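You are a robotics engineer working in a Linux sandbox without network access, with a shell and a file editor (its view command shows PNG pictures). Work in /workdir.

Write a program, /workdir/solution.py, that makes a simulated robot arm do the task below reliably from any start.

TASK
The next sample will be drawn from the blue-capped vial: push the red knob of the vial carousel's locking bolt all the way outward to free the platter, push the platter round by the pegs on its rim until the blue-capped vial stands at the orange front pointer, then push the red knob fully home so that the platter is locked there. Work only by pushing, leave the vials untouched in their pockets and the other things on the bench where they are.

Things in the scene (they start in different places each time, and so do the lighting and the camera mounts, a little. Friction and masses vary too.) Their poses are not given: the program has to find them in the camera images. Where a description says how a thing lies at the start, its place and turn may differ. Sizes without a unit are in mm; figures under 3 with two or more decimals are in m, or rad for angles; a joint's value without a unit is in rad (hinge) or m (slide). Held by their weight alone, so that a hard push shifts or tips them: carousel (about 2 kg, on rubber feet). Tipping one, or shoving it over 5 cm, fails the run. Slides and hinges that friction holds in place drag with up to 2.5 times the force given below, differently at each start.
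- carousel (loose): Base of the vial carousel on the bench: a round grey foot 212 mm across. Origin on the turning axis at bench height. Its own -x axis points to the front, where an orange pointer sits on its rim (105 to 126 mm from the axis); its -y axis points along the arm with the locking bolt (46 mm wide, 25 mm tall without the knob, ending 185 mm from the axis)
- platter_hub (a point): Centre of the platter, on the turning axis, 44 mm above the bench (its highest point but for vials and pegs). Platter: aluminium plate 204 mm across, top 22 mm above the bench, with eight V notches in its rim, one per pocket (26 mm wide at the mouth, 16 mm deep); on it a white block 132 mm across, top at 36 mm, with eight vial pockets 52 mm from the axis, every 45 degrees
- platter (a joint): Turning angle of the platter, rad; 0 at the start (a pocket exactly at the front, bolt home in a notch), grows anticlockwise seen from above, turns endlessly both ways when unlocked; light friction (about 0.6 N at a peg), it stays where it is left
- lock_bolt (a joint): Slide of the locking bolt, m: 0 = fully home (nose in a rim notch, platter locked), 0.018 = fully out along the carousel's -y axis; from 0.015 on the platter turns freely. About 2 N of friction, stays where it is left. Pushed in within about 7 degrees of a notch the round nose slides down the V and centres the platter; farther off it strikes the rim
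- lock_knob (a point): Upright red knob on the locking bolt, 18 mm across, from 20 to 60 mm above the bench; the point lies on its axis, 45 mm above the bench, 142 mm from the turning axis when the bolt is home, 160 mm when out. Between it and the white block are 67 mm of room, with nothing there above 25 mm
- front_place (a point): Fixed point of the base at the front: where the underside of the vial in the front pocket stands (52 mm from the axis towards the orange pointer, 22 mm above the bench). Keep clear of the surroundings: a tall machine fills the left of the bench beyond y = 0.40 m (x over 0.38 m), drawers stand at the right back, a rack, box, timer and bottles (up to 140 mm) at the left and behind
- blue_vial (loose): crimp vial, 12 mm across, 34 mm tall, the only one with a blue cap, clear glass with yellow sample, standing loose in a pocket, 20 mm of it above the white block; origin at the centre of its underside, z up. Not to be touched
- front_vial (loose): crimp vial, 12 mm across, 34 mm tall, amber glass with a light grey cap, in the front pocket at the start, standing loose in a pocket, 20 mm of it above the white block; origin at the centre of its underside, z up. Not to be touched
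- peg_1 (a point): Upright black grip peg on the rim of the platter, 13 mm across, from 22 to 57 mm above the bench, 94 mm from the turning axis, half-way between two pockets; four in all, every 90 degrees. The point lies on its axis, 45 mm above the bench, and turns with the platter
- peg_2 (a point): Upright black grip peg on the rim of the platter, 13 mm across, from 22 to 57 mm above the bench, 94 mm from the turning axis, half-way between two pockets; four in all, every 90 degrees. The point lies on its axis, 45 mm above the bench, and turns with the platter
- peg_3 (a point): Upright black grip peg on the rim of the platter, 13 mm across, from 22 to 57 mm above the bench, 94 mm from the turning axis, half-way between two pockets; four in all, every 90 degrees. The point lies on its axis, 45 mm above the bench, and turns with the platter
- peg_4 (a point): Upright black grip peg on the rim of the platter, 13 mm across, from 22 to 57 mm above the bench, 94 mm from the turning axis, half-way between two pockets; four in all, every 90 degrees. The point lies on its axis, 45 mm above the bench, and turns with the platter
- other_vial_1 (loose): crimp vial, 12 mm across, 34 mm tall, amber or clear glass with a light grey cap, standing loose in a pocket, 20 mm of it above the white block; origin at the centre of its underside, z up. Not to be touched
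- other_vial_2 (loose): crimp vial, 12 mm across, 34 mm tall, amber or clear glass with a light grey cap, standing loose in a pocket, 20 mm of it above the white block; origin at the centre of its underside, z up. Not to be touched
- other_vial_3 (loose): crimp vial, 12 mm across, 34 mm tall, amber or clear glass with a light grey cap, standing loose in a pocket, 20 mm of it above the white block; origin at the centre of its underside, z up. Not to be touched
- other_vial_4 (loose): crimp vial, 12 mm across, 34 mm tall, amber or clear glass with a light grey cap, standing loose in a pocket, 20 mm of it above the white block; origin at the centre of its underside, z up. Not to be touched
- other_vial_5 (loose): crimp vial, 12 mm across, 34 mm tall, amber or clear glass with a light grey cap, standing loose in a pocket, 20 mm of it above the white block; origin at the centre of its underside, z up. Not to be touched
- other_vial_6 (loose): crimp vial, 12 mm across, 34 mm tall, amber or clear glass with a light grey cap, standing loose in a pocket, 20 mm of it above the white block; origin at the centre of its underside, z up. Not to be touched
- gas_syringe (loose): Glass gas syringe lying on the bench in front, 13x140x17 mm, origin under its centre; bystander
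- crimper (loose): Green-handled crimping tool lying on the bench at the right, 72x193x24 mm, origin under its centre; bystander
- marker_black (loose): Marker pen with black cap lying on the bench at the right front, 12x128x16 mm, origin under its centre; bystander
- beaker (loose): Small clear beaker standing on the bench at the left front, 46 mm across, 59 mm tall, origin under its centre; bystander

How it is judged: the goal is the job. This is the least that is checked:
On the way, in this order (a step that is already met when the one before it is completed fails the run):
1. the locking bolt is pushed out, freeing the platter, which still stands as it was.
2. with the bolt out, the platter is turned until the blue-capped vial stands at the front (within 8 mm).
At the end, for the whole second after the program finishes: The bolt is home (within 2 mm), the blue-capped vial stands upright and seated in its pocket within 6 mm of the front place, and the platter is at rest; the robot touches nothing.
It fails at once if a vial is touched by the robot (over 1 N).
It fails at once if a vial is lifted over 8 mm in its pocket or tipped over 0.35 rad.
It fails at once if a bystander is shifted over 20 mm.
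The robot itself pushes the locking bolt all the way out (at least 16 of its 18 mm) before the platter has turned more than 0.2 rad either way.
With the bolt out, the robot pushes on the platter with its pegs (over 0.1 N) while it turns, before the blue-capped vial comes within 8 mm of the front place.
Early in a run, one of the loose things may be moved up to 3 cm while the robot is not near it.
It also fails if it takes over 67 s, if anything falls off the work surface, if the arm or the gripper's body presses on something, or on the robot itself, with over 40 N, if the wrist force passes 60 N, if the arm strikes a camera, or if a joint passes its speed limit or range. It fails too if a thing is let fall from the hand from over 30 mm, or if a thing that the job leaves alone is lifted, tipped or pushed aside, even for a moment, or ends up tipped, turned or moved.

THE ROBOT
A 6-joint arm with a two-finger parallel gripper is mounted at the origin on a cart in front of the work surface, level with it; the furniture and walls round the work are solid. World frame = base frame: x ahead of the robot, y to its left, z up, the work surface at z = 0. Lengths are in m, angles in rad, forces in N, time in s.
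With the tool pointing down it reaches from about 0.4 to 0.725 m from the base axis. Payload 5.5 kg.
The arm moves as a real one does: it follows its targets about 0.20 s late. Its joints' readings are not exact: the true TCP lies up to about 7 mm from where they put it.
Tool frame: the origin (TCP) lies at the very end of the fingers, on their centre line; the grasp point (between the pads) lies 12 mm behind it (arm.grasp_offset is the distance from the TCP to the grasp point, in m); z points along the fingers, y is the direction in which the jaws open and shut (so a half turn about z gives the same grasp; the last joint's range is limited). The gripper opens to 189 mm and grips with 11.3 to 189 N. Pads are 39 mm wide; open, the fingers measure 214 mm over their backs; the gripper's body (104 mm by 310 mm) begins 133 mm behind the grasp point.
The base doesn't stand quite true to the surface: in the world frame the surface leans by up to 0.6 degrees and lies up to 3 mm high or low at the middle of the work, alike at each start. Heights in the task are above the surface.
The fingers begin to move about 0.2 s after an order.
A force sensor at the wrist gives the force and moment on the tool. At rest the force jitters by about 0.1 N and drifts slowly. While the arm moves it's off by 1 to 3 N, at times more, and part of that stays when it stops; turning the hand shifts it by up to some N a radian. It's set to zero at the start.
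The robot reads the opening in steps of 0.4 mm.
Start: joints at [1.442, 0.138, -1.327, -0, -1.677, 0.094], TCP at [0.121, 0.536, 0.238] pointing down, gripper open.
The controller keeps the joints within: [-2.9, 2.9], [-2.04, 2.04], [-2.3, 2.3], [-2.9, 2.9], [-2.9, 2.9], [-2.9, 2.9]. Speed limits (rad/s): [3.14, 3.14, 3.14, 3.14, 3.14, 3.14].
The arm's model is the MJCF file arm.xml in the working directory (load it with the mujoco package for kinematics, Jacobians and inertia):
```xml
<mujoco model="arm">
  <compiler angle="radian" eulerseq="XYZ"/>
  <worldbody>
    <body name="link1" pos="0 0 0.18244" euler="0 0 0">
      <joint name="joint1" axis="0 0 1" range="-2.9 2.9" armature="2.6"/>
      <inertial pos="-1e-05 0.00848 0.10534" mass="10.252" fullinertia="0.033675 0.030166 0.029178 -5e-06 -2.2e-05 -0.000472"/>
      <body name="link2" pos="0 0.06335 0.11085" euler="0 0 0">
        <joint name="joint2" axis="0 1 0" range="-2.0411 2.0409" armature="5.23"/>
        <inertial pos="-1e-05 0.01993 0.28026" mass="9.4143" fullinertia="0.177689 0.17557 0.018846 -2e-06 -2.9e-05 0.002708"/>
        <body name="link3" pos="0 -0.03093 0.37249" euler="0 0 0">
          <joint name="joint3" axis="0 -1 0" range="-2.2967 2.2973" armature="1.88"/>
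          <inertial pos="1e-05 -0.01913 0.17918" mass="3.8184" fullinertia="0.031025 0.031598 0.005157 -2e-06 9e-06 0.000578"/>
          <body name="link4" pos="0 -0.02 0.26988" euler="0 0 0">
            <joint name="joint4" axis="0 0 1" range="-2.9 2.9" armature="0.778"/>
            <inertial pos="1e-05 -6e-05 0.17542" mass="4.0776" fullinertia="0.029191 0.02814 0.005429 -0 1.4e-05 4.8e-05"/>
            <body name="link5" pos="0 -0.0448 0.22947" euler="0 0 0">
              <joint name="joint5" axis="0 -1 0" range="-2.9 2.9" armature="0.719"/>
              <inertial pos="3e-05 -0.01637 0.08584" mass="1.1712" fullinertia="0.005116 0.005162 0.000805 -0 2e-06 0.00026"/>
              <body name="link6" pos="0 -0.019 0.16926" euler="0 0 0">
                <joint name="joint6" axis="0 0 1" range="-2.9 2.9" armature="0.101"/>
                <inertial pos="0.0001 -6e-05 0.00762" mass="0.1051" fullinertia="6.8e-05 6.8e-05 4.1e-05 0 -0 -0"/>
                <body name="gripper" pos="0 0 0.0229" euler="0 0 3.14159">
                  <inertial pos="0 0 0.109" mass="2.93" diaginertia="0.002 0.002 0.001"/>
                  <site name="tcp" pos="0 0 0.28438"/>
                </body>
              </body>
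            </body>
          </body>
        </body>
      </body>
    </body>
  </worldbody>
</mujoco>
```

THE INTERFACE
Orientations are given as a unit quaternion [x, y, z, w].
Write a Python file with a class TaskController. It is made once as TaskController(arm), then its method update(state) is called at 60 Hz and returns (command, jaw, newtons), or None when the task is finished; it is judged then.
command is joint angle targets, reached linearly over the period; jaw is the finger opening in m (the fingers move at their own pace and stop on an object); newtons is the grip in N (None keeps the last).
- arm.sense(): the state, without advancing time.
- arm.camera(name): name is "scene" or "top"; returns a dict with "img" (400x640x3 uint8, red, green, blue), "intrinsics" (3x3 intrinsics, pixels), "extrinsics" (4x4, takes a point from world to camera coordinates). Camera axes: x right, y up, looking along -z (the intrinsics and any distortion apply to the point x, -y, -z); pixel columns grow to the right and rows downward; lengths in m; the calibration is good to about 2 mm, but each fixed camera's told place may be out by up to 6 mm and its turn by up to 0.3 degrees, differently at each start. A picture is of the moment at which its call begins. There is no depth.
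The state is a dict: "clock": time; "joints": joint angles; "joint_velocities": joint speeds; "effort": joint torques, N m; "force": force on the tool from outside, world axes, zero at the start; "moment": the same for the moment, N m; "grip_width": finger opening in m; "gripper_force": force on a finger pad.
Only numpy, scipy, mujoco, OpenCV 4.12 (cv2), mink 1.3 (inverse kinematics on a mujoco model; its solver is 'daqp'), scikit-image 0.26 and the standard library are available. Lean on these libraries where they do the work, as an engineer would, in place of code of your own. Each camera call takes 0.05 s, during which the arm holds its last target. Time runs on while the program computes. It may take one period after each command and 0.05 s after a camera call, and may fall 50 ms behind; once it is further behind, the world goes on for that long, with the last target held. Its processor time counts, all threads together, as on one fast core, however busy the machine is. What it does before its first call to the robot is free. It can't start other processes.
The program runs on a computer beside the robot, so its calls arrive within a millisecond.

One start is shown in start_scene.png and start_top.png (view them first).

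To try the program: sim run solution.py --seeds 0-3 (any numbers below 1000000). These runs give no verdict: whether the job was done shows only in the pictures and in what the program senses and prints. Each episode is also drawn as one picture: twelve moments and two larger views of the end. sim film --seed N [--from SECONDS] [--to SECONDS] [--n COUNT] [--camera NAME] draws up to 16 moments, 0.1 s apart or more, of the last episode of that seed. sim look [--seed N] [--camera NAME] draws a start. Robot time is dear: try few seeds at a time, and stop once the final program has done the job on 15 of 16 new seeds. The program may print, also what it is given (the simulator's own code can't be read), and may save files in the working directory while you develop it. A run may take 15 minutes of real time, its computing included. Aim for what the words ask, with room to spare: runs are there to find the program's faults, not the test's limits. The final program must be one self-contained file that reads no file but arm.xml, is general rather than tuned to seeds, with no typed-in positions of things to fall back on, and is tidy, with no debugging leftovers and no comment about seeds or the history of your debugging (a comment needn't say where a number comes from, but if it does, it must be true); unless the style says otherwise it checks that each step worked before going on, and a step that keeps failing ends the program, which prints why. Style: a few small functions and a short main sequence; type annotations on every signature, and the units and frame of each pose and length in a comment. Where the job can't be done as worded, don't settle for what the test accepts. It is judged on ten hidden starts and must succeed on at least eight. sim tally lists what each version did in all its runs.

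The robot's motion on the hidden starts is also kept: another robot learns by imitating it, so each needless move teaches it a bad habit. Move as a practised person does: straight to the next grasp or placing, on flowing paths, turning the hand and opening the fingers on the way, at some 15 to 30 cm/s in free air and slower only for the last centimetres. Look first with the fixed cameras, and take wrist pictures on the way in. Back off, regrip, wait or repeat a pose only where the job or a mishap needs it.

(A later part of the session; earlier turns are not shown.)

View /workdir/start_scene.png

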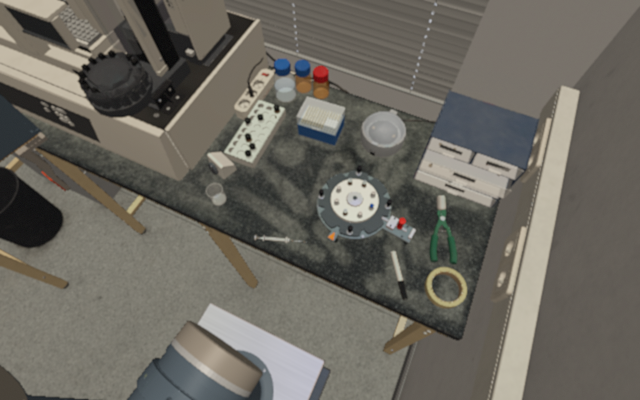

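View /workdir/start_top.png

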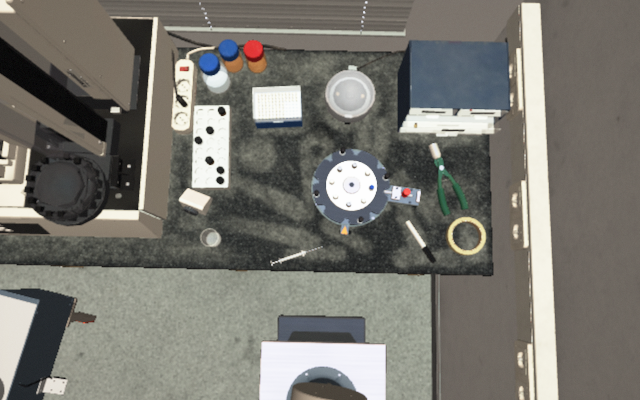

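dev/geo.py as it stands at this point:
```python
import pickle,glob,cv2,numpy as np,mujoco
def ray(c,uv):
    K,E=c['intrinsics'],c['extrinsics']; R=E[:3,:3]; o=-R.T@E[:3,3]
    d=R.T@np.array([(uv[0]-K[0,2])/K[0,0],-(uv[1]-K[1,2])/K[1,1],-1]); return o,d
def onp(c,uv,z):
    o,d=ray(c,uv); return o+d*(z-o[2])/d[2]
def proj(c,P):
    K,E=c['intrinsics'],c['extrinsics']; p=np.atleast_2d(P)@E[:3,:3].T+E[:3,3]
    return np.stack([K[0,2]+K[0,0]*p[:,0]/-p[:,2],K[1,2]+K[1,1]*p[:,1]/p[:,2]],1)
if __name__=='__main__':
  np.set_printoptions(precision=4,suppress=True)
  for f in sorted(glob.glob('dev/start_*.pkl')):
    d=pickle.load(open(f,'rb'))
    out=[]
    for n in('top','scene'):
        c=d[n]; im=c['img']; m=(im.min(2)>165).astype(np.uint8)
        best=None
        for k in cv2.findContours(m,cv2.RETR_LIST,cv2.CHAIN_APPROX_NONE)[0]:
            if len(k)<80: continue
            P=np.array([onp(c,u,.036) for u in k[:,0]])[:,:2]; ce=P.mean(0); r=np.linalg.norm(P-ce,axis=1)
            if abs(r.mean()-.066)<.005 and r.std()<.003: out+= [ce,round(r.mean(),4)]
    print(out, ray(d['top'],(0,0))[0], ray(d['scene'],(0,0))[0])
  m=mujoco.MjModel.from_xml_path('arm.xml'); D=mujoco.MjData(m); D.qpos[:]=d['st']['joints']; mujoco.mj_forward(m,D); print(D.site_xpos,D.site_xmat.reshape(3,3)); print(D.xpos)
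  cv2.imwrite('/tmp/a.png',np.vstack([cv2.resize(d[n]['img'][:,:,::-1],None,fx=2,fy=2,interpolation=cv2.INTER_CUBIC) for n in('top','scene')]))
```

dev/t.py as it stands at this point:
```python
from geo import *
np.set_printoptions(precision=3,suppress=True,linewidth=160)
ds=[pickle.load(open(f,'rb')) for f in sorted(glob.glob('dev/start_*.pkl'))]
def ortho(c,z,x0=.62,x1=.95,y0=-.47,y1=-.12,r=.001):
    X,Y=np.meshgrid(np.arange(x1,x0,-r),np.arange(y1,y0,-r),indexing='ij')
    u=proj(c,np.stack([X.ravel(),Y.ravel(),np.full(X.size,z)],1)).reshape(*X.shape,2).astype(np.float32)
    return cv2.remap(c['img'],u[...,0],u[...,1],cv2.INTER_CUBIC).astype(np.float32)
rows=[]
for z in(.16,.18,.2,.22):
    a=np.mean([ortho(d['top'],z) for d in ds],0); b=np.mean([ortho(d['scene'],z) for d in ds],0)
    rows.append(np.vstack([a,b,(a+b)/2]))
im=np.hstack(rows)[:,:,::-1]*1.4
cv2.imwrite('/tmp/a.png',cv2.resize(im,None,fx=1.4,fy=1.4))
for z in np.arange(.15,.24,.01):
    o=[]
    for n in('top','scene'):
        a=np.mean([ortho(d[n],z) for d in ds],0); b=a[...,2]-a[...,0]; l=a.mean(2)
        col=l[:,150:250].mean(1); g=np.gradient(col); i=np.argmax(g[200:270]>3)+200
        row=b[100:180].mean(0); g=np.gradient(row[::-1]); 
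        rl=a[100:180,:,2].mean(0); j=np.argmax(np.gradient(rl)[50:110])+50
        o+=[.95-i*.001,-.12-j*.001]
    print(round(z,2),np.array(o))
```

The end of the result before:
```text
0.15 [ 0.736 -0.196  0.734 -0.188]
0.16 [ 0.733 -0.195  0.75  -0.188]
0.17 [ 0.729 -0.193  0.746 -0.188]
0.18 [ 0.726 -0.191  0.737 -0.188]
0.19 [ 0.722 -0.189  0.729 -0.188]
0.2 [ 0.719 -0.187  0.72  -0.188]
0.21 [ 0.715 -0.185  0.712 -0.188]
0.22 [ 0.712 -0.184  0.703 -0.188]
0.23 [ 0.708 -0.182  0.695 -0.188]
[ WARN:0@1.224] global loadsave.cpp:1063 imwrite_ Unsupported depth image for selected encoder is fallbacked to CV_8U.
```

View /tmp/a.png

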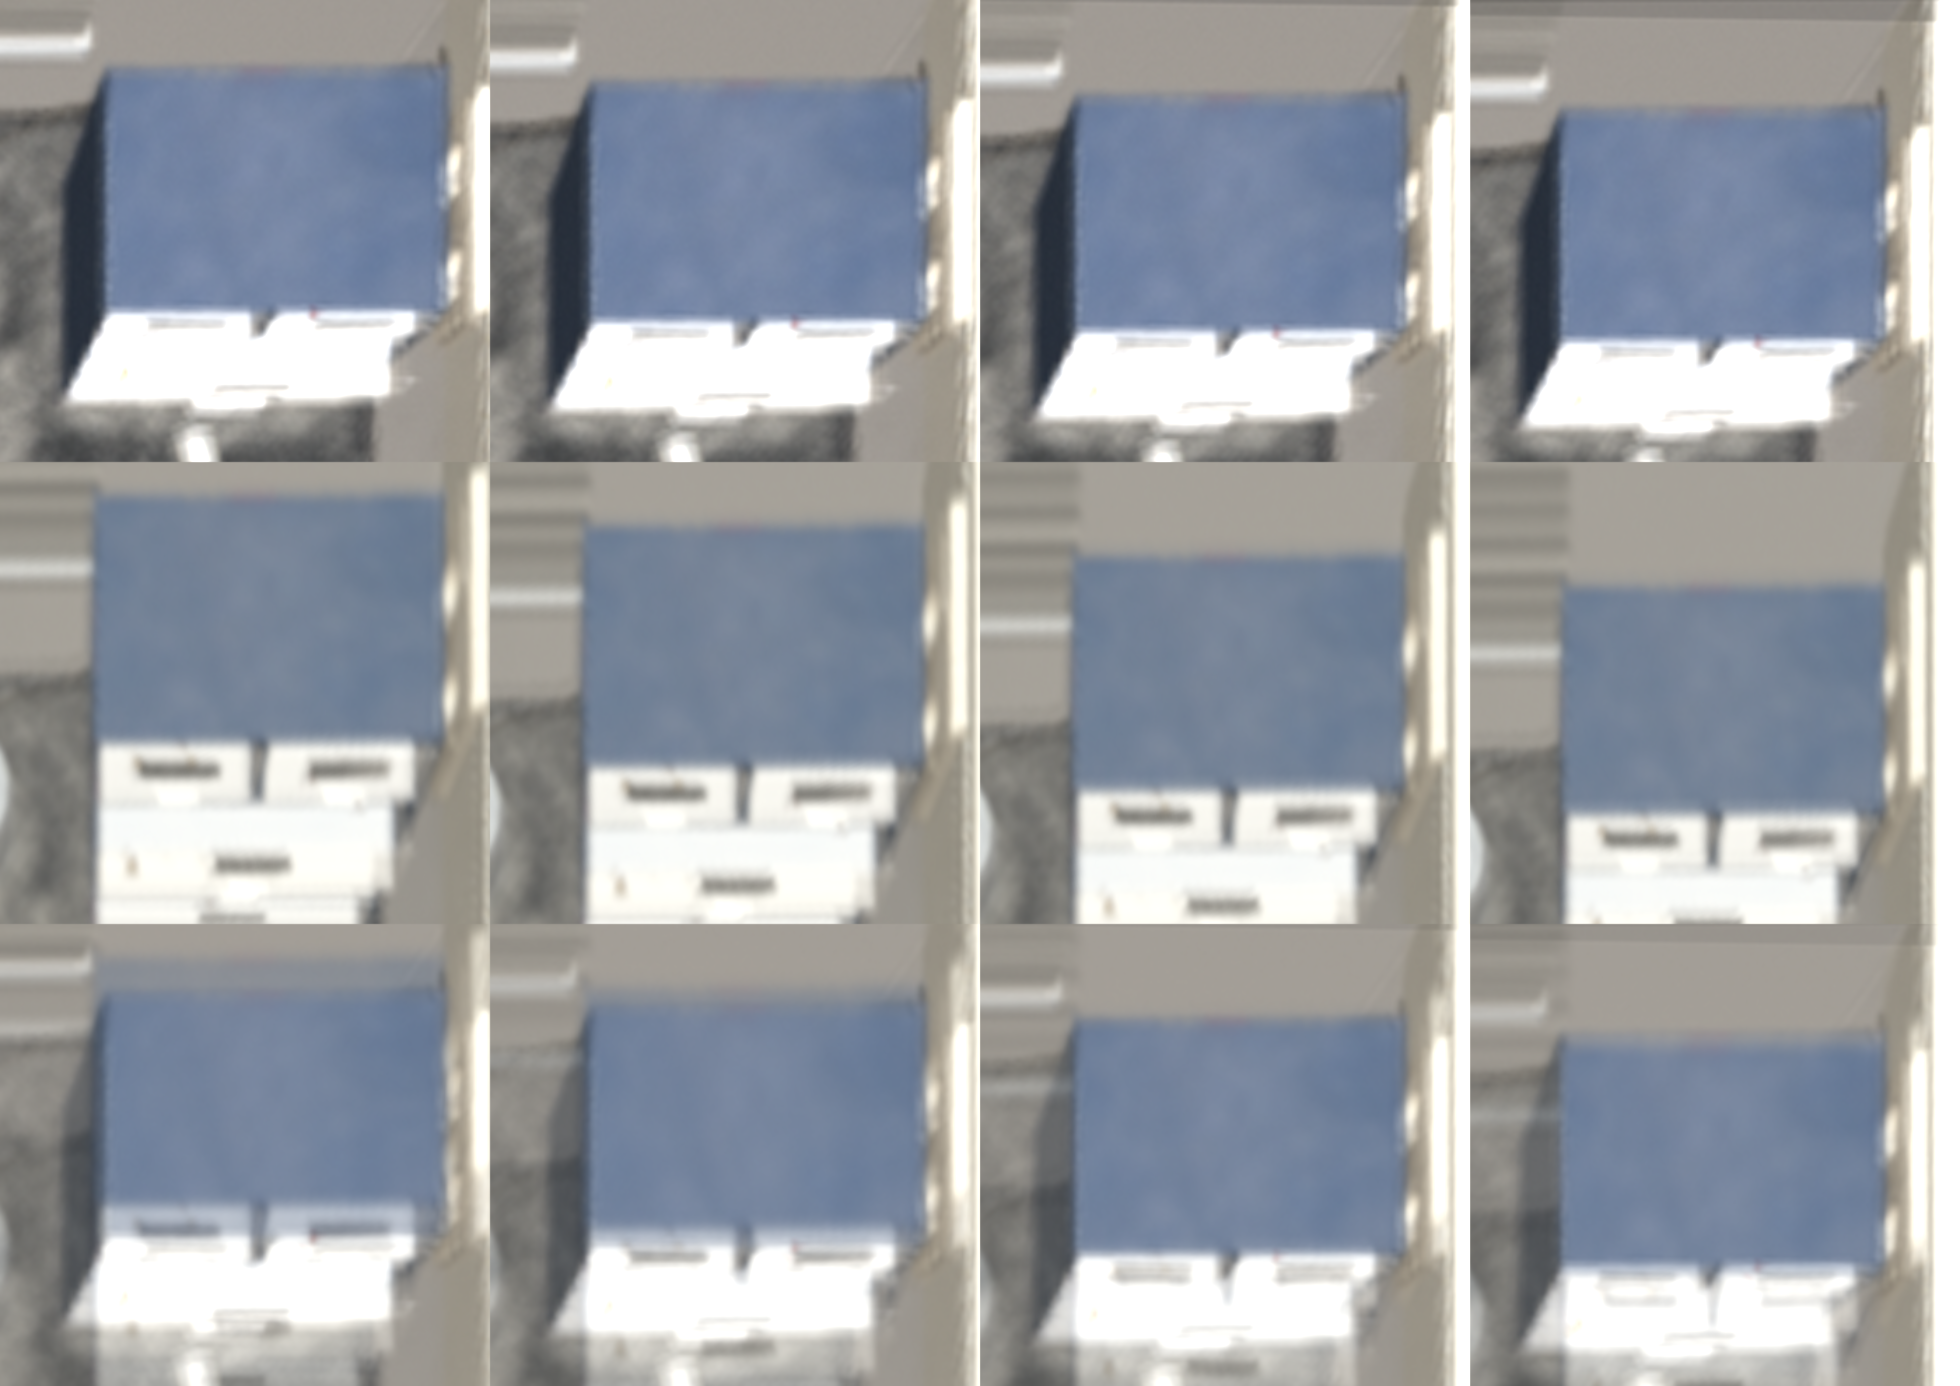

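```bash
cd /workdir; cat > dev/t.py <<'E'
from geo import *
from scipy import ndimage as ni, optimize as op
np.set_printoptions(precision=1,suppress=True,linewidth=180)
ds=[pickle.load(open(f,'rb')) for f in sorted(glob.glob('dev/start_*.pkl'))]
def circle(c,c0):
    g=c['img'].astype(float).mean(2)
    for it in range(3):
        a=np.linspace(0,2*np.pi,90,endpoint=False); r=np.arange(.058,.076,.0003); P=[]
        for t in a:
            X=np.c_[c0[0]+r*np.cos(t),c0[1]+r*np.sin(t),r*0+.036]; u=proj(c,X); v=ni.map_coordinates(g,u[:,::-1].T,order=1)
            th=(np.percentile(v,90)+v[-8:].mean())/2; i=np.nonzero(v>th)[0].max(); P.append(X[i,:2])
        P=np.array(P); s=op.least_squares(lambda p:np.linalg.norm(P-p[:2],axis=1)-p[2],[*c0,.066],loss='cauchy',f_scale=.0005); c0=s.x[:2]
    return s.x
cs=[(0.5704,0.0709),(.5498,-.0334),(.5216,.066),(.5542,.072),(.5421,.0045),(.5462,-.0388),(.566,.1),(.5839,-.0108)]
def blobs(w,th,rel):
    n,l,st,ce=cv2.connectedComponentsWithStats((w>th).astype(np.uint8)); o=[]
    for i in range(1,n):
        if 4<=st[i,4]<=150:
            ww=np.where(l==i,w,0); ww=np.clip(ww-rel*ww.max(),0,None); o.append((np.array(ni.center_of_mass(ww))[::-1],st[i,4],w[l==i].max()))
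    return o
for d,c0 in zip(ds,cs):
  for n in('top','scene'):
    c=d[n]; x=circle(c,np.array(c0)); R,G,B=c['img'].astype(float).transpose(2,0,1); out=[]
    for w,th,rel,z in((R-2*G,50,.6,.06),(np.minimum(R-B,3*(G-B)),80,.5,.02),(B-np.maximum(R,G),30,.5,.056)):
        bs=blobs(w,th,rel); P=[onp(c,b[0],z)[:2]-x[:2] for b in bs]; i=np.argmin([np.linalg.norm(p) for p in P]); p=P[i]; u=bs[i][0].round().astype(int)
        out.append((np.linalg.norm(p)*1e3,np.degrees(np.arctan2(p[1],p[0])),len(bs),bs[i][1],bs[i][2],c['img'][u[1],u[0]],p))
    yaw=out[0][1]+90
    print(n[:3],x*1e3,'yaw %.1f'%yaw,*['| r%.1f a%.1f n%d A%d m%d %s'%(o[0],(o[1]-yaw+22.5)%45-22.5,*o[2:6]) for o in out])
E
python dev/t.py
```

```text
top [571.   70.6  66.8] yaw -23.9 | r143.1 a0.0 n1 A37 m129 [240  59  54] | r120.2 a1.0 n1 A32 m169 [253 181  85] | r52.1 a-0.3 n1 A14 m102 [ 57 100 195]
sce [562.8  74.9  67. ] yaw -23.6 | r143.4 a0.0 n1 A38 m120 [200  45  37] | r121.4 a2.0 n4 A23 m192 [230 143  38] | r52.4 a-2.4 n1 A6 m64 [ 42  77 141]
top [549.9 -33.3  66.7] yaw 4.6 | r141.3 a0.0 n1 A40 m116 [248  77  72] | r120.4 a0.2 n1 A30 m143 [255 203 112] | r52.3 a-0.4 n2 A16 m103 [ 62 109 210]
sce [550.9 -27.6  67. ] yaw 4.5 | r141.7 a0.0 n1 A44 m121 [196  41  33] | r122.1 a0.8 n2 A25 m191 [230 134  42] | r53.4 a-1.1 n1 A9 m72 [ 38  80 152]
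top [521.8  65.9  66.3] yaw 25.0 | r140.3 a0.0 n2 A42 m126 [251  72  66] | r119.4 a0.5 n2 A34 m167 [254 181  89] | r52.1 a0.2 n1 A14 m94 [ 60 109 203]
sce [528.6  59.5  66.8] yaw 24.6 | r140.8 a0.0 n1 A46 m130 [219  47  37] | r122.0 a1.2 n3 A28 m203 [236 139  33] | r53.3 a-0.9 n1 A7 m63 [ 40  84 147]
top [554.4  71.9  66.6] yaw -28.6 | r142.5 a0.0 n1 A37 m118 [246  69  65] | r119.6 a1.2 n1 A28 m153 [255 197 103] | r52.3 a0.1 n5 A16 m95 [ 60  99 188]
sce [548.6  72.4  67.2] yaw -27.8 | r143.6 a0.0 n2 A25 m94 [203  58  52] | r121.2 a1.7 n1 A23 m182 [231 140  49] | r53.6 a-1.1 n2 A6 m58 [ 67  94 152]
top [542.8   4.2  66.4] yaw -25.5 | r140.7 a0.0 n1 A40 m105 [251  94  86] | r119.6 a1.5 n1 A25 m150 [252 210 103] | r51.6 a0.7 n19 A17 m109 [ 55  97 202]
sce [544.2   0.7  67.2] yaw -23.8 | r142.4 a0.0 n2 A28 m106 [222  63  58] | r121.4 a1.1 n3 A17 m172 [223 149  51] | r51.8 a-2.1 n1 A8 m72 [ 56  91 163]
top [546.6 -38.4  66.6] yaw -14.0 | r140.0 a0.0 n1 A41 m104 [250  98  88] | r119.8 a1.5 n1 A28 m145 [251 218 107] | r52.3 a2.0 n22 A15 m113 [ 47  86 188]
sce [547.7 -37.8  67.5] yaw -12.9 | r142.6 a0.0 n1 A49 m122 [225  58  47] | r122.0 a1.7 n4 A23 m183 [226 161  43] | r52.9 a2.9 n1 A9 m83 [ 40  82 165]
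top [566.5  99.8  66.6] yaw -8.4 | r142.1 a0.0 n1 A19 m79 [250 102  97] | r119.7 a1.8 n2 A28 m137 [251 211 115] | r51.6 a1.1 n2 A14 m96 [ 75 107 197]
sce [573.1 106.9  67.6] yaw -7.3 | r143.5 a0.0 n2 A23 m97 [210  63  56] | r122.8 a1.7 n1 A22 m166 [213 145  47] | r51.7 a-1.5 n1 A8 m62 [ 46  74 136]
top [584.2 -11.2  66.7] yaw -16.8 | r140.0 a0.0 n1 A38 m89 [252 101  92] | r119.8 a1.4 n1 A30 m141 [252 227 111] | r51.9 a2.2 n18 A15 m105 [ 57 100 205]
sce [583.2 -10.4  67.4] yaw -16.0 | r142.3 a0.0 n4 A31 m107 [223  63  56] | r122.0 a1.2 n2 A22 m173 [224 163  51] | r51.7 a1.6 n2 A10 m70 [ 46  78 148]
```

```bash
cd /workdir; cat > solution.py <<'E'
"""Bring the blue-capped vial of the carousel to the front pointer, by pushing only.

The shut fingers push the locking bolt out, sweep one peg round the axis and push the bolt home.

Lengths are in m, angles in rad, forces in N, times in s. Points are in the world frame.
A bearing is an angle about the carousel's axis, anticlockwise from its front pointer, and a
radius is a distance from that axis. A hand pose is [x, y, z, heading, lean]: the TCP, the world
angle of the jaws' axis seen from above, and the angle by which that axis points upward.
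"""
from collections import deque
from collections.abc import Generator
from dataclasses import dataclass
from itertools import product
from typing import Any

import cv2
import mink
import mujoco
import numpy as np
from scipy import ndimage

Array = np.ndarray
Steps = Generator[Array, None, Any]  # yields one set of joint targets per period

# The carousel: radii from its axis, heights above the bench.
BOLT_BEARING = np.pi / 2
KNOB_HOME, KNOB_OUT, KNOB_HALF_WIDTH, KNOB_TOP = 0.142, 0.160, 0.009, 0.060
POINTER_RADIUS, POINTER_TOP = 0.119, 0.015  # centroid of the orange triangle
BLOCK_RIM, BLOCK_TOP = 0.062, 0.036  # a ring on the white block, outside the pockets
POCKET_RADIUS, CAP_HEIGHT, POCKET_PITCH = 0.052, 0.055, np.pi / 4
PEG_RADIUS, PEG_HALF_WIDTH, PEG_MIDDLE, PEG_PITCH = 0.094, 0.0065, 0.045, np.pi / 2

# The shut fingers. The hand leans towards the carousel's axis, which lifts the outer end of
# the gripper's long body over the drawers.
PAD_HALF_WIDTH = 0.0195
LEAN = 0.35
PUSH_Z, CLEAR_Z = 0.040, 0.090  # TCP heights: pushing, and passing over pegs, knob and vials
INSIDE_KNOB, OUTSIDE_KNOB = 0.021, 0.030  # TCP to the knob's axis when touching it from that side
SWEEP_RADIUS = 0.096  # of the TCP while it pushes a peg
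PEG_LEAD = np.arcsin((PAD_HALF_WIDTH + PEG_HALF_WIDTH) / PEG_RADIUS)  # pushed peg ahead of the TCP
GAP = 0.013  # left to the knob or a peg when coming down beside it
# Hand pose on the way in that keeps the gripper's body off the tall machine on the left.
PAST_MACHINE = np.array([0.33, 0.27, 0.19, -0.9, LEAN / 2])

PERIOD = 1 / 60
FREE_SPEED, HOP_SPEED, SWEEP_SPEED, TOUCH_SPEED, CREEP_SPEED = 0.28, 0.16, 0.14, 0.05, 0.008  # m/s
TURN_RATE = 1.6  # rad/s, of the hand's heading
BLEND_PERIODS = 21  # length of the window that rounds the corners of the path
GRIP_FORCE, STOP_FORCE = 40.0, 8.0
CREEP_RANGE = 0.004  # the bolt's stop is felt for from this far before its expected place
NOTCH_CAPTURE = np.radians(4.0)  # platter error left for the bolt's nose to take out
TRIES = 3


class StepFailed(Exception):
    """A step cannot be done; the message says why."""


def direction(angle: float | Array) -> Array:
    """Level unit vector(s) at a world angle."""
    return np.stack([np.cos(angle), np.sin(angle), np.zeros_like(angle)], axis=-1)


def wrap(angle: float) -> float:
    """The same angle within -pi..pi."""
    return (angle + np.pi) % (2 * np.pi) - np.pi


@dataclass
class Carousel:
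    centre: Array  # the axis at bench height
    front: float  # world angle of the pointer, such that the bolt's lies within -pi..pi
    knob_radius: float  # as measured

    def point(self, bearing: float | Array, radius: float, z: float) -> Array:
        return self.centre + radius * direction(self.front + bearing) + [0, 0, z]

    def pose(self, bearing: float, radius: float, z: float) -> Array:
        """Hand pose with the jaws' axis pointing away from the carousel's axis."""
        return np.r_[self.point(bearing, radius, z), self.front + bearing, LEAN]

    def polar(self, point: Array) -> tuple[float, float]:
        """Bearing and radius of a point."""
        x, y = point[:2] - self.centre[:2]
        return wrap(np.arctan2(y, x) - self.front), np.hypot(x, y)


class View:
    """One picture from a fixed camera."""

    def __init__(self, shot: dict[str, Array]) -> None:
        self.red, self.green, self.blue = cv2.split(shot["img"].astype(np.float32))
        self.projection = shot["intrinsics"] @ np.diag([1, -1, -1]) @ shot["extrinsics"][:3]

    def sample(self, image: Array, points: Array) -> Array:
        """Values of a one-channel image at world points (..., 3)."""
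        u, v, w = np.moveaxis(points @ self.projection[:, :3].T + self.projection[:, 3], -1, 0)
        return ndimage.map_coordinates(image, [v / w, u / w], order=1)

    def spots(self, mask: Array, weight: Array, core: float, z: float) -> list[Array]:
        """World points, at height z, of the small patches in a mask. Each is the centroid of
        the part whose weight is above the share `core` of the patch's peak."""
        to_plane = np.linalg.inv(np.c_[self.projection[:, :2], self.projection[:, 2:] @ [z, 1]])
        _, labels, stats, _ = cv2.connectedComponentsWithStats(mask.astype(np.uint8))
        points = []
        for label in np.flatnonzero((stats[:, 4] >= 3) & (stats[:, 4] <= 200)):
            left, top, width, height, _ = stats[label]
            box = np.s_[top:top + height, left:left + width]
            patch = weight[box] * (labels[box] == label)
            row, column = ndimage.center_of_mass(np.maximum(patch - core * patch.max(), 0))
            x, y, w = to_plane @ [left + column, top + row, 1]
            points.append(np.array([x / w, y / w, z]))
        return points


def find_carousel(view: View, knob_radius: float) -> Carousel | None:
    """The red knob and orange pointer that lie as they should about a white block, for the
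    knob expected at knob_radius."""
    r, g, b = view.red, view.green, view.blue
    knobs = view.spots((r > 1.8 * g) & (r - g > 70), r - g, 0.7, KNOB_TOP)
    pointers = view.spots((r - b > 70) & (g - b > 35) & (r > 150), r - b, 0.5, POINTER_TOP)
    whiteness = cv2.min(cv2.min(r, g), b)
    best, best_share = None, 0.2
    for knob, pointer in product(knobs, pointers):
        x, y = knob[:2] - pointer[:2]
        measured = np.sqrt(max(x * x + y * y - POINTER_RADIUS ** 2, 0))
        if not KNOB_HOME - 0.008 < measured < KNOB_OUT + 0.008:
            continue
        bolt = wrap(np.arctan2(y, x) - np.arctan2(POINTER_RADIUS, knob_radius))
        front = bolt - BOLT_BEARING
        centre = (knob - knob_radius * direction(bolt) + pointer - POINTER_RADIUS * direction(front)) / 2
        found = Carousel(centre * [1, 1, 0], front, measured)
        ring = found.point(np.linspace(-np.pi, np.pi, 48), BLOCK_RIM, BLOCK_TOP)
        share = np.mean(view.sample(whiteness, ring) > 130)
        if share > best_share:
            best, best_share = found, share
    return best


def find_blue(view: View, carousel: Carousel) -> float | None:
    """Bearing of the blue cap."""
    blueness = view.blue - view.red
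    mask = (blueness > 45) & (view.blue - view.green > 25)
    for cap in view.spots(mask, blueness, 0.5, CAP_HEIGHT):
        bearing, radius = carousel.polar(cap)
        if abs(radius - POCKET_RADIUS) < 0.010:
            return bearing
    return None


def find_pegs(view: View, carousel: Carousel) -> float:
    """Bearing of one peg of the locked platter: of the places between pockets, the darker set."""
    def brightness(first: float) -> float:
        pegs = carousel.point(first + PEG_PITCH * np.arange(4), PEG_RADIUS, PEG_MIDDLE)
        return view.sample(view.green, pegs).mean()
    return min((POCKET_PITCH / 2, -POCKET_PITCH / 2), key=brightness)


def find_hand_error(view: View, tcp: mink.SE3, knob: Array) -> Array | None:
    """Level shift from the TCP as the joints give it to the TCP as this camera sees it, found
    from the lower end of the orange seam between the shut pads."""
    across, jaws, along = tcp.rotation().as_matrix().T
    eye = -np.linalg.solve(view.projection[:, :3], view.projection[:, 3])
    tip = tcp.translation() + PAD_HALF_WIDTH * across * np.sign(across @ (eye - tcp.translation()))
    steps = np.arange(-0.018, 0.0185, 0.001)
    shifts = np.array(list(product(steps, steps, [0.0])))
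    seam = tip - np.outer(np.linspace(0.003, 0.024, 5), along)
    beyond = tip + np.outer([0.004, 0.008], along)
    orange = np.clip(view.red - view.green, 0, 80)

    def tint(points: Array) -> Array:
        return view.sample(orange, shifts[:, None] + points)

    on_seam = tint(seam) - np.maximum(tint(seam + 0.007 * jaws), tint(seam - 0.007 * jaws))
    score = on_seam.mean(1) + 0.5 * (tint(seam[:1])[:, 0] - tint(beyond).mean(1))
    best = np.argmax(score)
    return shifts[best] if on_seam[best].min() > 10 else None


class Hand:
    """Moves the shut fingers along straight legs whose corners a moving average rounds off."""

    def __init__(self, state: dict[str, Any]) -> None:
        self.state = state
        model = mujoco.MjModel.from_xml_path("arm.xml")
        self.commanded = mink.Configuration(model, state["joints"])
        self.sensed = mink.Configuration(model, state["joints"])
        self.task = mink.FrameTask("tcp", "site", position_cost=1.0, orientation_cost=1.0)
        self.weights = np.hanning(BLEND_PERIODS + 2)[1:-1]
        self.goal = self.pose()  # the unrounded path's present pose
        self.recent = deque([self.goal] * BLEND_PERIODS, maxlen=BLEND_PERIODS)

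    def tcp(self) -> mink.SE3:
        """The tool frame as the joints give it."""
        self.sensed.update(self.state["joints"])
        return self.sensed.get_transform_frame_to_world("tcp", "site")

    def pose(self) -> Array:
        """The hand pose as the joints give it, the heading within -pi..pi."""
        tcp = self.tcp()
        x, y, z = tcp.rotation().as_matrix()[:, 1]
        return np.r_[tcp.translation(), np.arctan2(y, x), np.arcsin(z)]

    def step(self, goal: Array) -> Array:
        """Joint targets for the next period."""
        self.goal = goal
        self.recent.append(goal)
        *position, heading, lean = np.average(self.recent, axis=0, weights=self.weights)
        rotation = mink.SO3.from_z_radians(heading - np.pi / 2) @ mink.SO3.from_x_radians(lean) \
            @ mink.SO3.from_y_radians(np.pi)
        self.task.set_target(mink.SE3.from_rotation_and_translation(rotation, np.array(position)))
        for _ in range(2):
            velocity = mink.solve_ik(self.commanded, [self.task], PERIOD, "daqp", damping=1e-6)
            self.commanded.integrate_inplace(velocity, PERIOD)
        return self.commanded.q

    def glide(self, goal: Array, speed: float) -> Steps:
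        """One straight leg to a hand pose; it ends while the arm is still on its way."""
        leg = goal - self.goal
        duration = max(np.linalg.norm(leg[:3]) / speed, abs(leg[3]) / TURN_RATE, PERIOD)
        for pose in np.linspace(self.goal, goal, round(duration / PERIOD) + 1)[1:]:
            yield self.step(pose)

    def arrive(self, within: float) -> Steps:
        """Let the arm catch up until the TCP is this near the end of the last leg."""
        deadline = self.state["clock"] + 2.0
        while np.linalg.norm(self.tcp().translation() - self.goal[:3]) > within:
            if self.state["clock"] > deadline:
                raise StepFailed("the arm is held back from its target")
            yield self.step(self.goal)

    def hop(self, goal: Array) -> Steps:
        """Up, across and down to a hand pose."""
        yield from self.glide(np.r_[self.goal[:2], CLEAR_Z, self.goal[3:]], HOP_SPEED)
        yield from self.glide(np.r_[goal[:2], CLEAR_Z, goal[3:]], FREE_SPEED)
        yield from self.glide(goal, HOP_SPEED)

    def push(self, stop: Array) -> Steps:
        """Push level towards the hand pose at which a hard stop is expected, until it is felt.
        Returns how far short of that pose the stop came, or None if there was none."""
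        ahead = np.r_[(stop - self.goal)[:2], 0, 0, 0]
        ahead /= np.linalg.norm(ahead)
        yield from self.arrive(0.015)
        forces = deque([self.state["force"]] * 3, maxlen=3)
        unloaded = self.state["force"]
        for goal, speed in ((stop - CREEP_RANGE * ahead, TOUCH_SPEED), (stop + 3 * CREEP_RANGE * ahead, CREEP_SPEED)):
            for joints in self.glide(goal, speed):
                yield joints
                forces.append(self.state["force"])
                if (unloaded - np.mean(forces, axis=0)) @ ahead[:3] > STOP_FORCE:
                    shortfall = (stop - self.pose())[:3] @ ahead[:3]
                    self.goal = stop - (shortfall + 0.001) * ahead
                    self.recent.extend([self.goal] * BLEND_PERIODS)
                    return shortfall
        return None


class TaskController:
    def __init__(self, arm: Any) -> None:
        self.arm = arm
        self.hand = Hand(arm.sense())
        self.carousel: Carousel  # as last seen
        self.hand_error = np.zeros(5)  # pose as the scene camera sees it less pose by the joints
        self.steps = self.job()

    def update(self, state: dict[str, Any]) -> tuple[Array, float, float] | None:
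        self.hand.state = state
        try:
            joints = next(self.steps, None)
        except StepFailed as failure:
            print(f"Gave up: {failure}.")
            return None
        return None if joints is None else (joints, 0.0, GRIP_FORCE)

    def job(self) -> Steps:
        blue, peg = self.survey()
        yield from self.approach()
        yield from self.unlock()
        yield from self.turn(blue, peg - blue)
        yield from self.lock()
        print("The blue-capped vial stands at the pointer and the bolt is home.")

    def pose(self, bearing: float, radius: float, z: float = PUSH_Z) -> Array:
        """Hand pose to command so that the fingers come to this place on the carousel."""
        return self.carousel.pose(bearing, radius, z) - self.hand_error

    def look(self, knob_radius: float, camera: str = "scene") -> View:
        """Find the carousel anew, its knob expected at knob_radius."""
        for _ in range(TRIES):
            self.hand.state = self.arm.sense()
            view = View(self.arm.camera(camera))
            if carousel := find_carousel(view, knob_radius):
                self.carousel = carousel
                return view
        raise StepFailed(f"the {camera} camera does not show the carousel's knob and pointer")

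    def sight_fingers(self, view: View) -> None:
        """Correct for the errors of joints and camera, if the latest view shows the fingers."""
        error = find_hand_error(view, self.hand.tcp(), None)
        if error is not None:
            self.hand_error[:3] = error

    def survey(self) -> tuple[float, float]:
        """Bearings of the blue-capped vial and of one peg at the start."""
        for _ in range(TRIES):
            view = self.look(KNOB_HOME, "top")
            blue = find_blue(view, self.carousel)
            if blue is not None:
                return round(blue / POCKET_PITCH) * POCKET_PITCH, find_pegs(view, self.carousel)
        raise StepFailed("no blue cap is to be seen on the carousel")

    def approach(self) -> Steps:
        """Swing in over the carousel, and look again in case it has been moved meanwhile."""
        radius = KNOB_HOME - INSIDE_KNOB - GAP
        yield from self.hand.glide(PAST_MACHINE, FREE_SPEED)
        yield from self.hand.glide(self.pose(BOLT_BEARING, radius, CLEAR_Z), FREE_SPEED)
        yield from self.hand.arrive(0.05)
        self.sight_fingers(self.look(KNOB_HOME))

    def unlock(self) -> Steps:
        """Push the knob outward to its stop."""
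        for _ in range(TRIES):
            yield from self.hand.hop(self.pose(BOLT_BEARING, KNOB_HOME - INSIDE_KNOB - GAP))
            shortfall = yield from self.hand.push(self.pose(BOLT_BEARING, KNOB_OUT - INSIDE_KNOB))
            yield self.hand.step(self.hand.goal)
            view = self.look(KNOB_OUT)
            self.sight_fingers(view)
            if shortfall is not None and self.carousel.knob_radius > KNOB_OUT - 0.004:
                return
            self.look(self.carousel.knob_radius)
        raise StepFailed("the bolt does not go all the way out")

    def turn(self, blue: float, peg_from_blue: float) -> Steps:
        """Turn the blue cap from its bearing to the front; end outside the knob."""
        for _ in range(TRIES):
            yield from self.sweep(*choose_sweep(blue + peg_from_blue, -blue))
            yield from self.hand.hop(self.pose(BOLT_BEARING, KNOB_OUT + OUTSIDE_KNOB + GAP))
            blue = find_blue(self.look(KNOB_OUT), self.carousel)
            if blue is None:
                raise StepFailed("the blue cap is out of sight after the turn")
            if abs(blue) < NOTCH_CAPTURE:
                return
        raise StepFailed("the blue-capped vial does not come to the pointer")

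    def sweep(self, first: float, last: float) -> Steps:
        """Push a peg round with the TCP going from one bearing to another."""
        gap = np.sign(last - first) * GAP / SWEEP_RADIUS
        start = self.pose(first - gap, SWEEP_RADIUS)
        beside_knob = self.carousel.polar(self.hand.goal)[1] < KNOB_OUT
        if beside_knob and abs(first - gap - BOLT_BEARING) < abs(gap):
            yield from self.hand.glide(start, HOP_SPEED)
        else:
            if beside_knob:
                yield from self.hand.glide(self.pose(BOLT_BEARING, KNOB_OUT - INSIDE_KNOB - 0.006, PUSH_Z + 0.006), HOP_SPEED)
            yield from self.hand.hop(start)
        bearing = first - gap
        while (left := (last - bearing) / gap) > 0:
            slow = (bearing - first) / gap < 0.4 or left < 0.4
            bearing += np.sign(gap) * min((TOUCH_SPEED if slow else SWEEP_SPEED) * PERIOD / SWEEP_RADIUS, abs(last - bearing) + 1e-9)
            yield self.hand.step(self.pose(bearing, SWEEP_RADIUS))
        yield from self.hand.arrive(0.003)
        yield from self.hand.glide(self.pose(last - gap / 2, SWEEP_RADIUS, PUSH_Z + 0.012), HOP_SPEED)

    def lock(self) -> Steps:
        """Push the knob home and draw back."""
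        for attempt in range(TRIES):
            if attempt:
                yield from self.hand.hop(self.pose(BOLT_BEARING, KNOB_OUT + OUTSIDE_KNOB + GAP))
            shortfall = yield from self.hand.push(self.pose(BOLT_BEARING, KNOB_HOME + OUTSIDE_KNOB))
            yield from self.hand.glide(self.pose(BOLT_BEARING, KNOB_OUT + OUTSIDE_KNOB, PUSH_Z + 0.01), HOP_SPEED)
            yield from self.hand.glide(self.pose(BOLT_BEARING, KNOB_OUT + OUTSIDE_KNOB, 0.12), HOP_SPEED)
            yield from self.hand.arrive(0.005)
            blue = find_blue(self.look(KNOB_HOME), self.carousel)
            if blue is None or abs(blue) > 2 * NOTCH_CAPTURE:
                raise StepFailed("the blue-capped vial is no longer at the pointer")
            if shortfall is not None and self.carousel.knob_radius < KNOB_HOME + 0.004:
                return
        raise StepFailed("the bolt does not go home")


def choose_sweep(peg: float, angle: float) -> tuple[float, float]:
    """First and last bearing of the TCP for turning the platter by an angle, given the bearing
    of any peg: of all pegs, the one whose arc lies most evenly about the bolt."""
    angles = (angle, -angle) if np.isclose(abs(angle), np.pi) else (angle,)
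    firsts = [(peg + k * PEG_PITCH - np.sign(a) * PEG_LEAD, a) for a in angles for k in range(-6, 7)]
    first, angle = min(firsts, key=lambda arc: abs(arc[0] + arc[1] / 2 - BOLT_BEARING))
    return first, first + angle
E
cat > dev/t.py <<'E'
import sys; sys.path.insert(0,'.')
from geo import *
from solution import *
import time
np.set_printoptions(precision=1,suppress=True,linewidth=180)
ds=[pickle.load(open(f,'rb')) for f in sorted(glob.glob('dev/start_*.pkl'))]
ref=iter([(571,70.6),(562.8,74.9),(549.9,-33.3),(550.9,-27.6),(521.8,65.9),(528.6,59.5),(554.4,71.9),(548.6,72.4),(542.8,4.2),(544.2,.7),(546.6,-38.4),(547.7,-37.8),(566.5,99.8),(573.1,106.9),(584.2,-11.2),(583.2,-10.4)])
for d in ds:
  for n in('top','scene'):
    t=time.time(); v=View(d[n]); c=find_carousel(v,.142); b=find_blue(v,c); t=time.time()-t
    print(n[:3],c.centre[:2]*1e3-next(ref),'yaw %.1f knob %.1f blue %.1f peg %.1f t %.3f'%(np.degrees(c.front)+180,c.knob_radius*1e3,np.degrees(b),np.degrees(find_pegs(v,c)),t))
pics,log=pickle.load(open(sorted(glob.glob('dev/hover_*.pkl'))[-1],'rb'))
for p in pics:
    h=Hand(p['st']); v=View(p['scene']); c=find_carousel(v,.142); t=time.time(); e=find_hand_error(v,h.tcp(),None); t=time.time()-t
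    print(c and (c.centre*1e3,round(np.degrees(c.front),1)), None if e is None else e*1e3,round(t,3))
h=Hand(pics[0]['st']); print(h.step(h.goal)-pics[0]['st']['joints'])
for k in range(-3,5):
    if k: print(k*45,np.degrees(choose_sweep(np.pi/8,k*np.pi/4)))
E
python dev/t.py
```

```text
top [-1.  -0.2] yaw -23.4 knob 141.9 blue 135.7 peg 22.5 t 0.814
sce [-1.3 -0.2] yaw -23.0 knob 142.5 blue 134.3 peg 22.5 t 0.204
top [-0.7  0.2] yaw 5.0 knob 142.8 blue 45.0 peg 22.5 t 0.015
sce [-1.2  0.3] yaw 5.3 knob 142.5 blue 44.7 peg 22.5 t 0.098
top [-0.5  0.2] yaw 25.7 knob 140.9 blue 45.2 peg 22.5 t 0.099
sce [-1.2 -0.1] yaw 25.9 knob 141.8 blue 44.5 peg 22.5 t 0.013
top [-0.7 -0.1] yaw -28.0 knob 141.2 blue 90.3 peg 22.5 t 0.012
sce [-1.2 -0.4] yaw -27.5 knob 143.5 blue 89.9 peg 22.5 t 0.016
top [-0.4  0.6] yaw -24.1 knob 140.7 blue 134.6 peg 22.5 t 0.013
sce [-1.   0.2] yaw -23.5 knob 142.9 blue 134.2 peg 22.5 t 0.014
top [-0.3  0.5] yaw -12.5 knob 141.2 blue -44.7 peg 22.5 t 0.011
sce [-1.1  0.2] yaw -11.6 knob 142.9 blue -45.0 peg 22.5 t 0.010
top [-0.5 -0.1] yaw -6.9 knob 141.5 blue 135.5 peg 22.5 t 0.017
sce [-1.8 -0.6] yaw -6.5 knob 144.0 blue 135.3 peg 22.5 t 0.018
top [-0.4  0.4] yaw -15.4 knob 141.4 blue -89.9 peg 22.5 t 0.017
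sce [-1.   0.3] yaw -15.5 knob 143.0 blue -90.6 peg 22.5 t 0.008
(array([547.4,  72. ,   0. ]), np.float64(-207.5)) None 0.008
(array([547.4,  72. ,   0. ]), np.float64(-207.5)) [-3.  1.  0.] 0.006
(array([547.4,  72.1,   0. ]), np.float64(-207.5)) [15. 13.  0.] 0.004
(array([547.4,  72. ,   0. ]), np.float64(-207.5)) [18.  5.  0.] 0.007
(array([547.4,  72. ,   0. ]), np.float64(-207.5)) [-3.  1.  0.] 0.005
(array([547.4,  72. ,   0. ]), np.float64(-207.6)) [-4.  1.  0.] 0.006
(array([547.4,  72. ,   0. ]), np.float64(-207.5)) [-4.  0.  0.] 0.004
(array([547.4,  72. ,   0. ]), np.float64(-207.5)) None 0.004
None None 0.005
(array([547.4,  72. ,   0. ]), np.float64(-207.5)) [-4.  0.  0.] 0.004
[ 0. -0. -0. -0.  0.  0.]
-135 [128.6  -6.4]
-90 [128.6  38.6]
-45 [128.6  83.6]
45 [ 96.4 141.4]
90 [ 6.4 96.4]
135 [  6.4 141.4]
180 [  6.4 186.4]
```

```bash
cd /workdir; cat > dev/t.py <<'E'
import sys; sys.path.insert(0,'.')
from geo import *
from solution import *
np.set_printoptions(precision=0,suppress=True,linewidth=220)
pics,log=pickle.load(open(sorted(glob.glob('dev/hover_*.pkl'))[-1],'rb'))
for i in (1,2,3,4,5,6,9):
    p=pics[i];h=Hand(p['st']); v=View(p['scene']); T=h.tcp(); X,Y,Z=T.rotation().as_matrix().T
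    tip=T.translation()+X*.0195*np.sign(-X[0])+[-.0035,.0007,0]
    print(i,v.sample(v.red-v.green,tip+np.outer(np.arange(.012,-.06,-.003),Z)))
    print('  ',v.sample(v.red-v.green,tip-.012*Z+np.outer(np.arange(-.012,.0121,.002),Y)),[v.sample(c,tip[None]-.012*Z) for c in(v.red,v.green,v.blue)])
E
python dev/t.py
```

```text
1 [ 2.  5. 12. 23. 38. 53. 57. 59. 61. 58. 57. 57. 56. 55. 56. 53. 53. 65. 76. 84. 80. 64. 46. 29.]
   [ 3.  4.  3.  6. 18. 40. 61. 54. 29. 11.  4.  4.  4.] [array([118.], dtype=float32), array([57.], dtype=float32), array([43.], dtype=float32)]
2 [ 2.  3.  6. 11. 24. 37. 48. 52. 50. 47. 45. 44. 46. 49. 52. 54. 57. 63. 65. 62. 59. 55. 48. 35.]
   [ 3.  2.  3. 10. 22. 40. 50. 41. 25.  7.  3.  3.  3.] [array([117.], dtype=float32), array([67.], dtype=float32), array([55.], dtype=float32)]
3 [  6.  17.  28.  42.  52.  57.  57.  55.  55.  56.  57.  57.  57.  57.  59.  66.  74.  88.  97. 101.  97.  89.  80.  69.]
   [ 2.  3.  4.  9. 24. 45. 55. 48. 24. 10.  4.  4.  5.] [array([125.], dtype=float32), array([71.], dtype=float32), array([56.], dtype=float32)]
4 [  9.  21.  34.  50.  66.  73.  74.  73.  73.  74.  77.  80.  74.  70.  72.  79.  92. 105. 108. 107. 106. 107. 111. 115.]
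   [ 6.  4.  4. 10. 28. 61. 73. 60. 28.  8.  3.  4.  5.] [array([140.], dtype=float32), array([67.], dtype=float32), array([50.], dtype=float32)]
5 [13. 22. 35. 49. 57. 64. 61. 60. 59. 60. 64. 64. 61. 59. 59. 65. 77. 88. 94. 92. 83. 70. 59. 46.]
   [ 4.  3.  5. 12. 31. 55. 59. 46. 25.  8.  4.  4.  4.] [array([123.], dtype=float32), array([64.], dtype=float32), array([51.], dtype=float32)]
6 [ 9. 15. 25. 37. 45. 54. 57. 58. 53. 50. 49. 51. 53. 56. 55. 56. 61. 70. 78. 74. 62. 39. 23.  8.]
   [ 5.  4.  5.  9. 20. 39. 53. 50. 36. 17.  7.  5.  4.] [array([125.], dtype=float32), array([72.], dtype=float32), array([59.], dtype=float32)]
9 [ 1.  2. 13. 26. 35. 41. 43. 45. 47. 47. 45. 44. 42. 42. 44. 43. 43. 49. 58. 66. 57. 40. 20.  8.]
   [ 3.  3.  5.  9. 21. 33. 47. 40. 30. 13.  7.  5.  5.] [array([116.], dtype=float32), array([69.], dtype=float32), array([56.], dtype=float32)]
```

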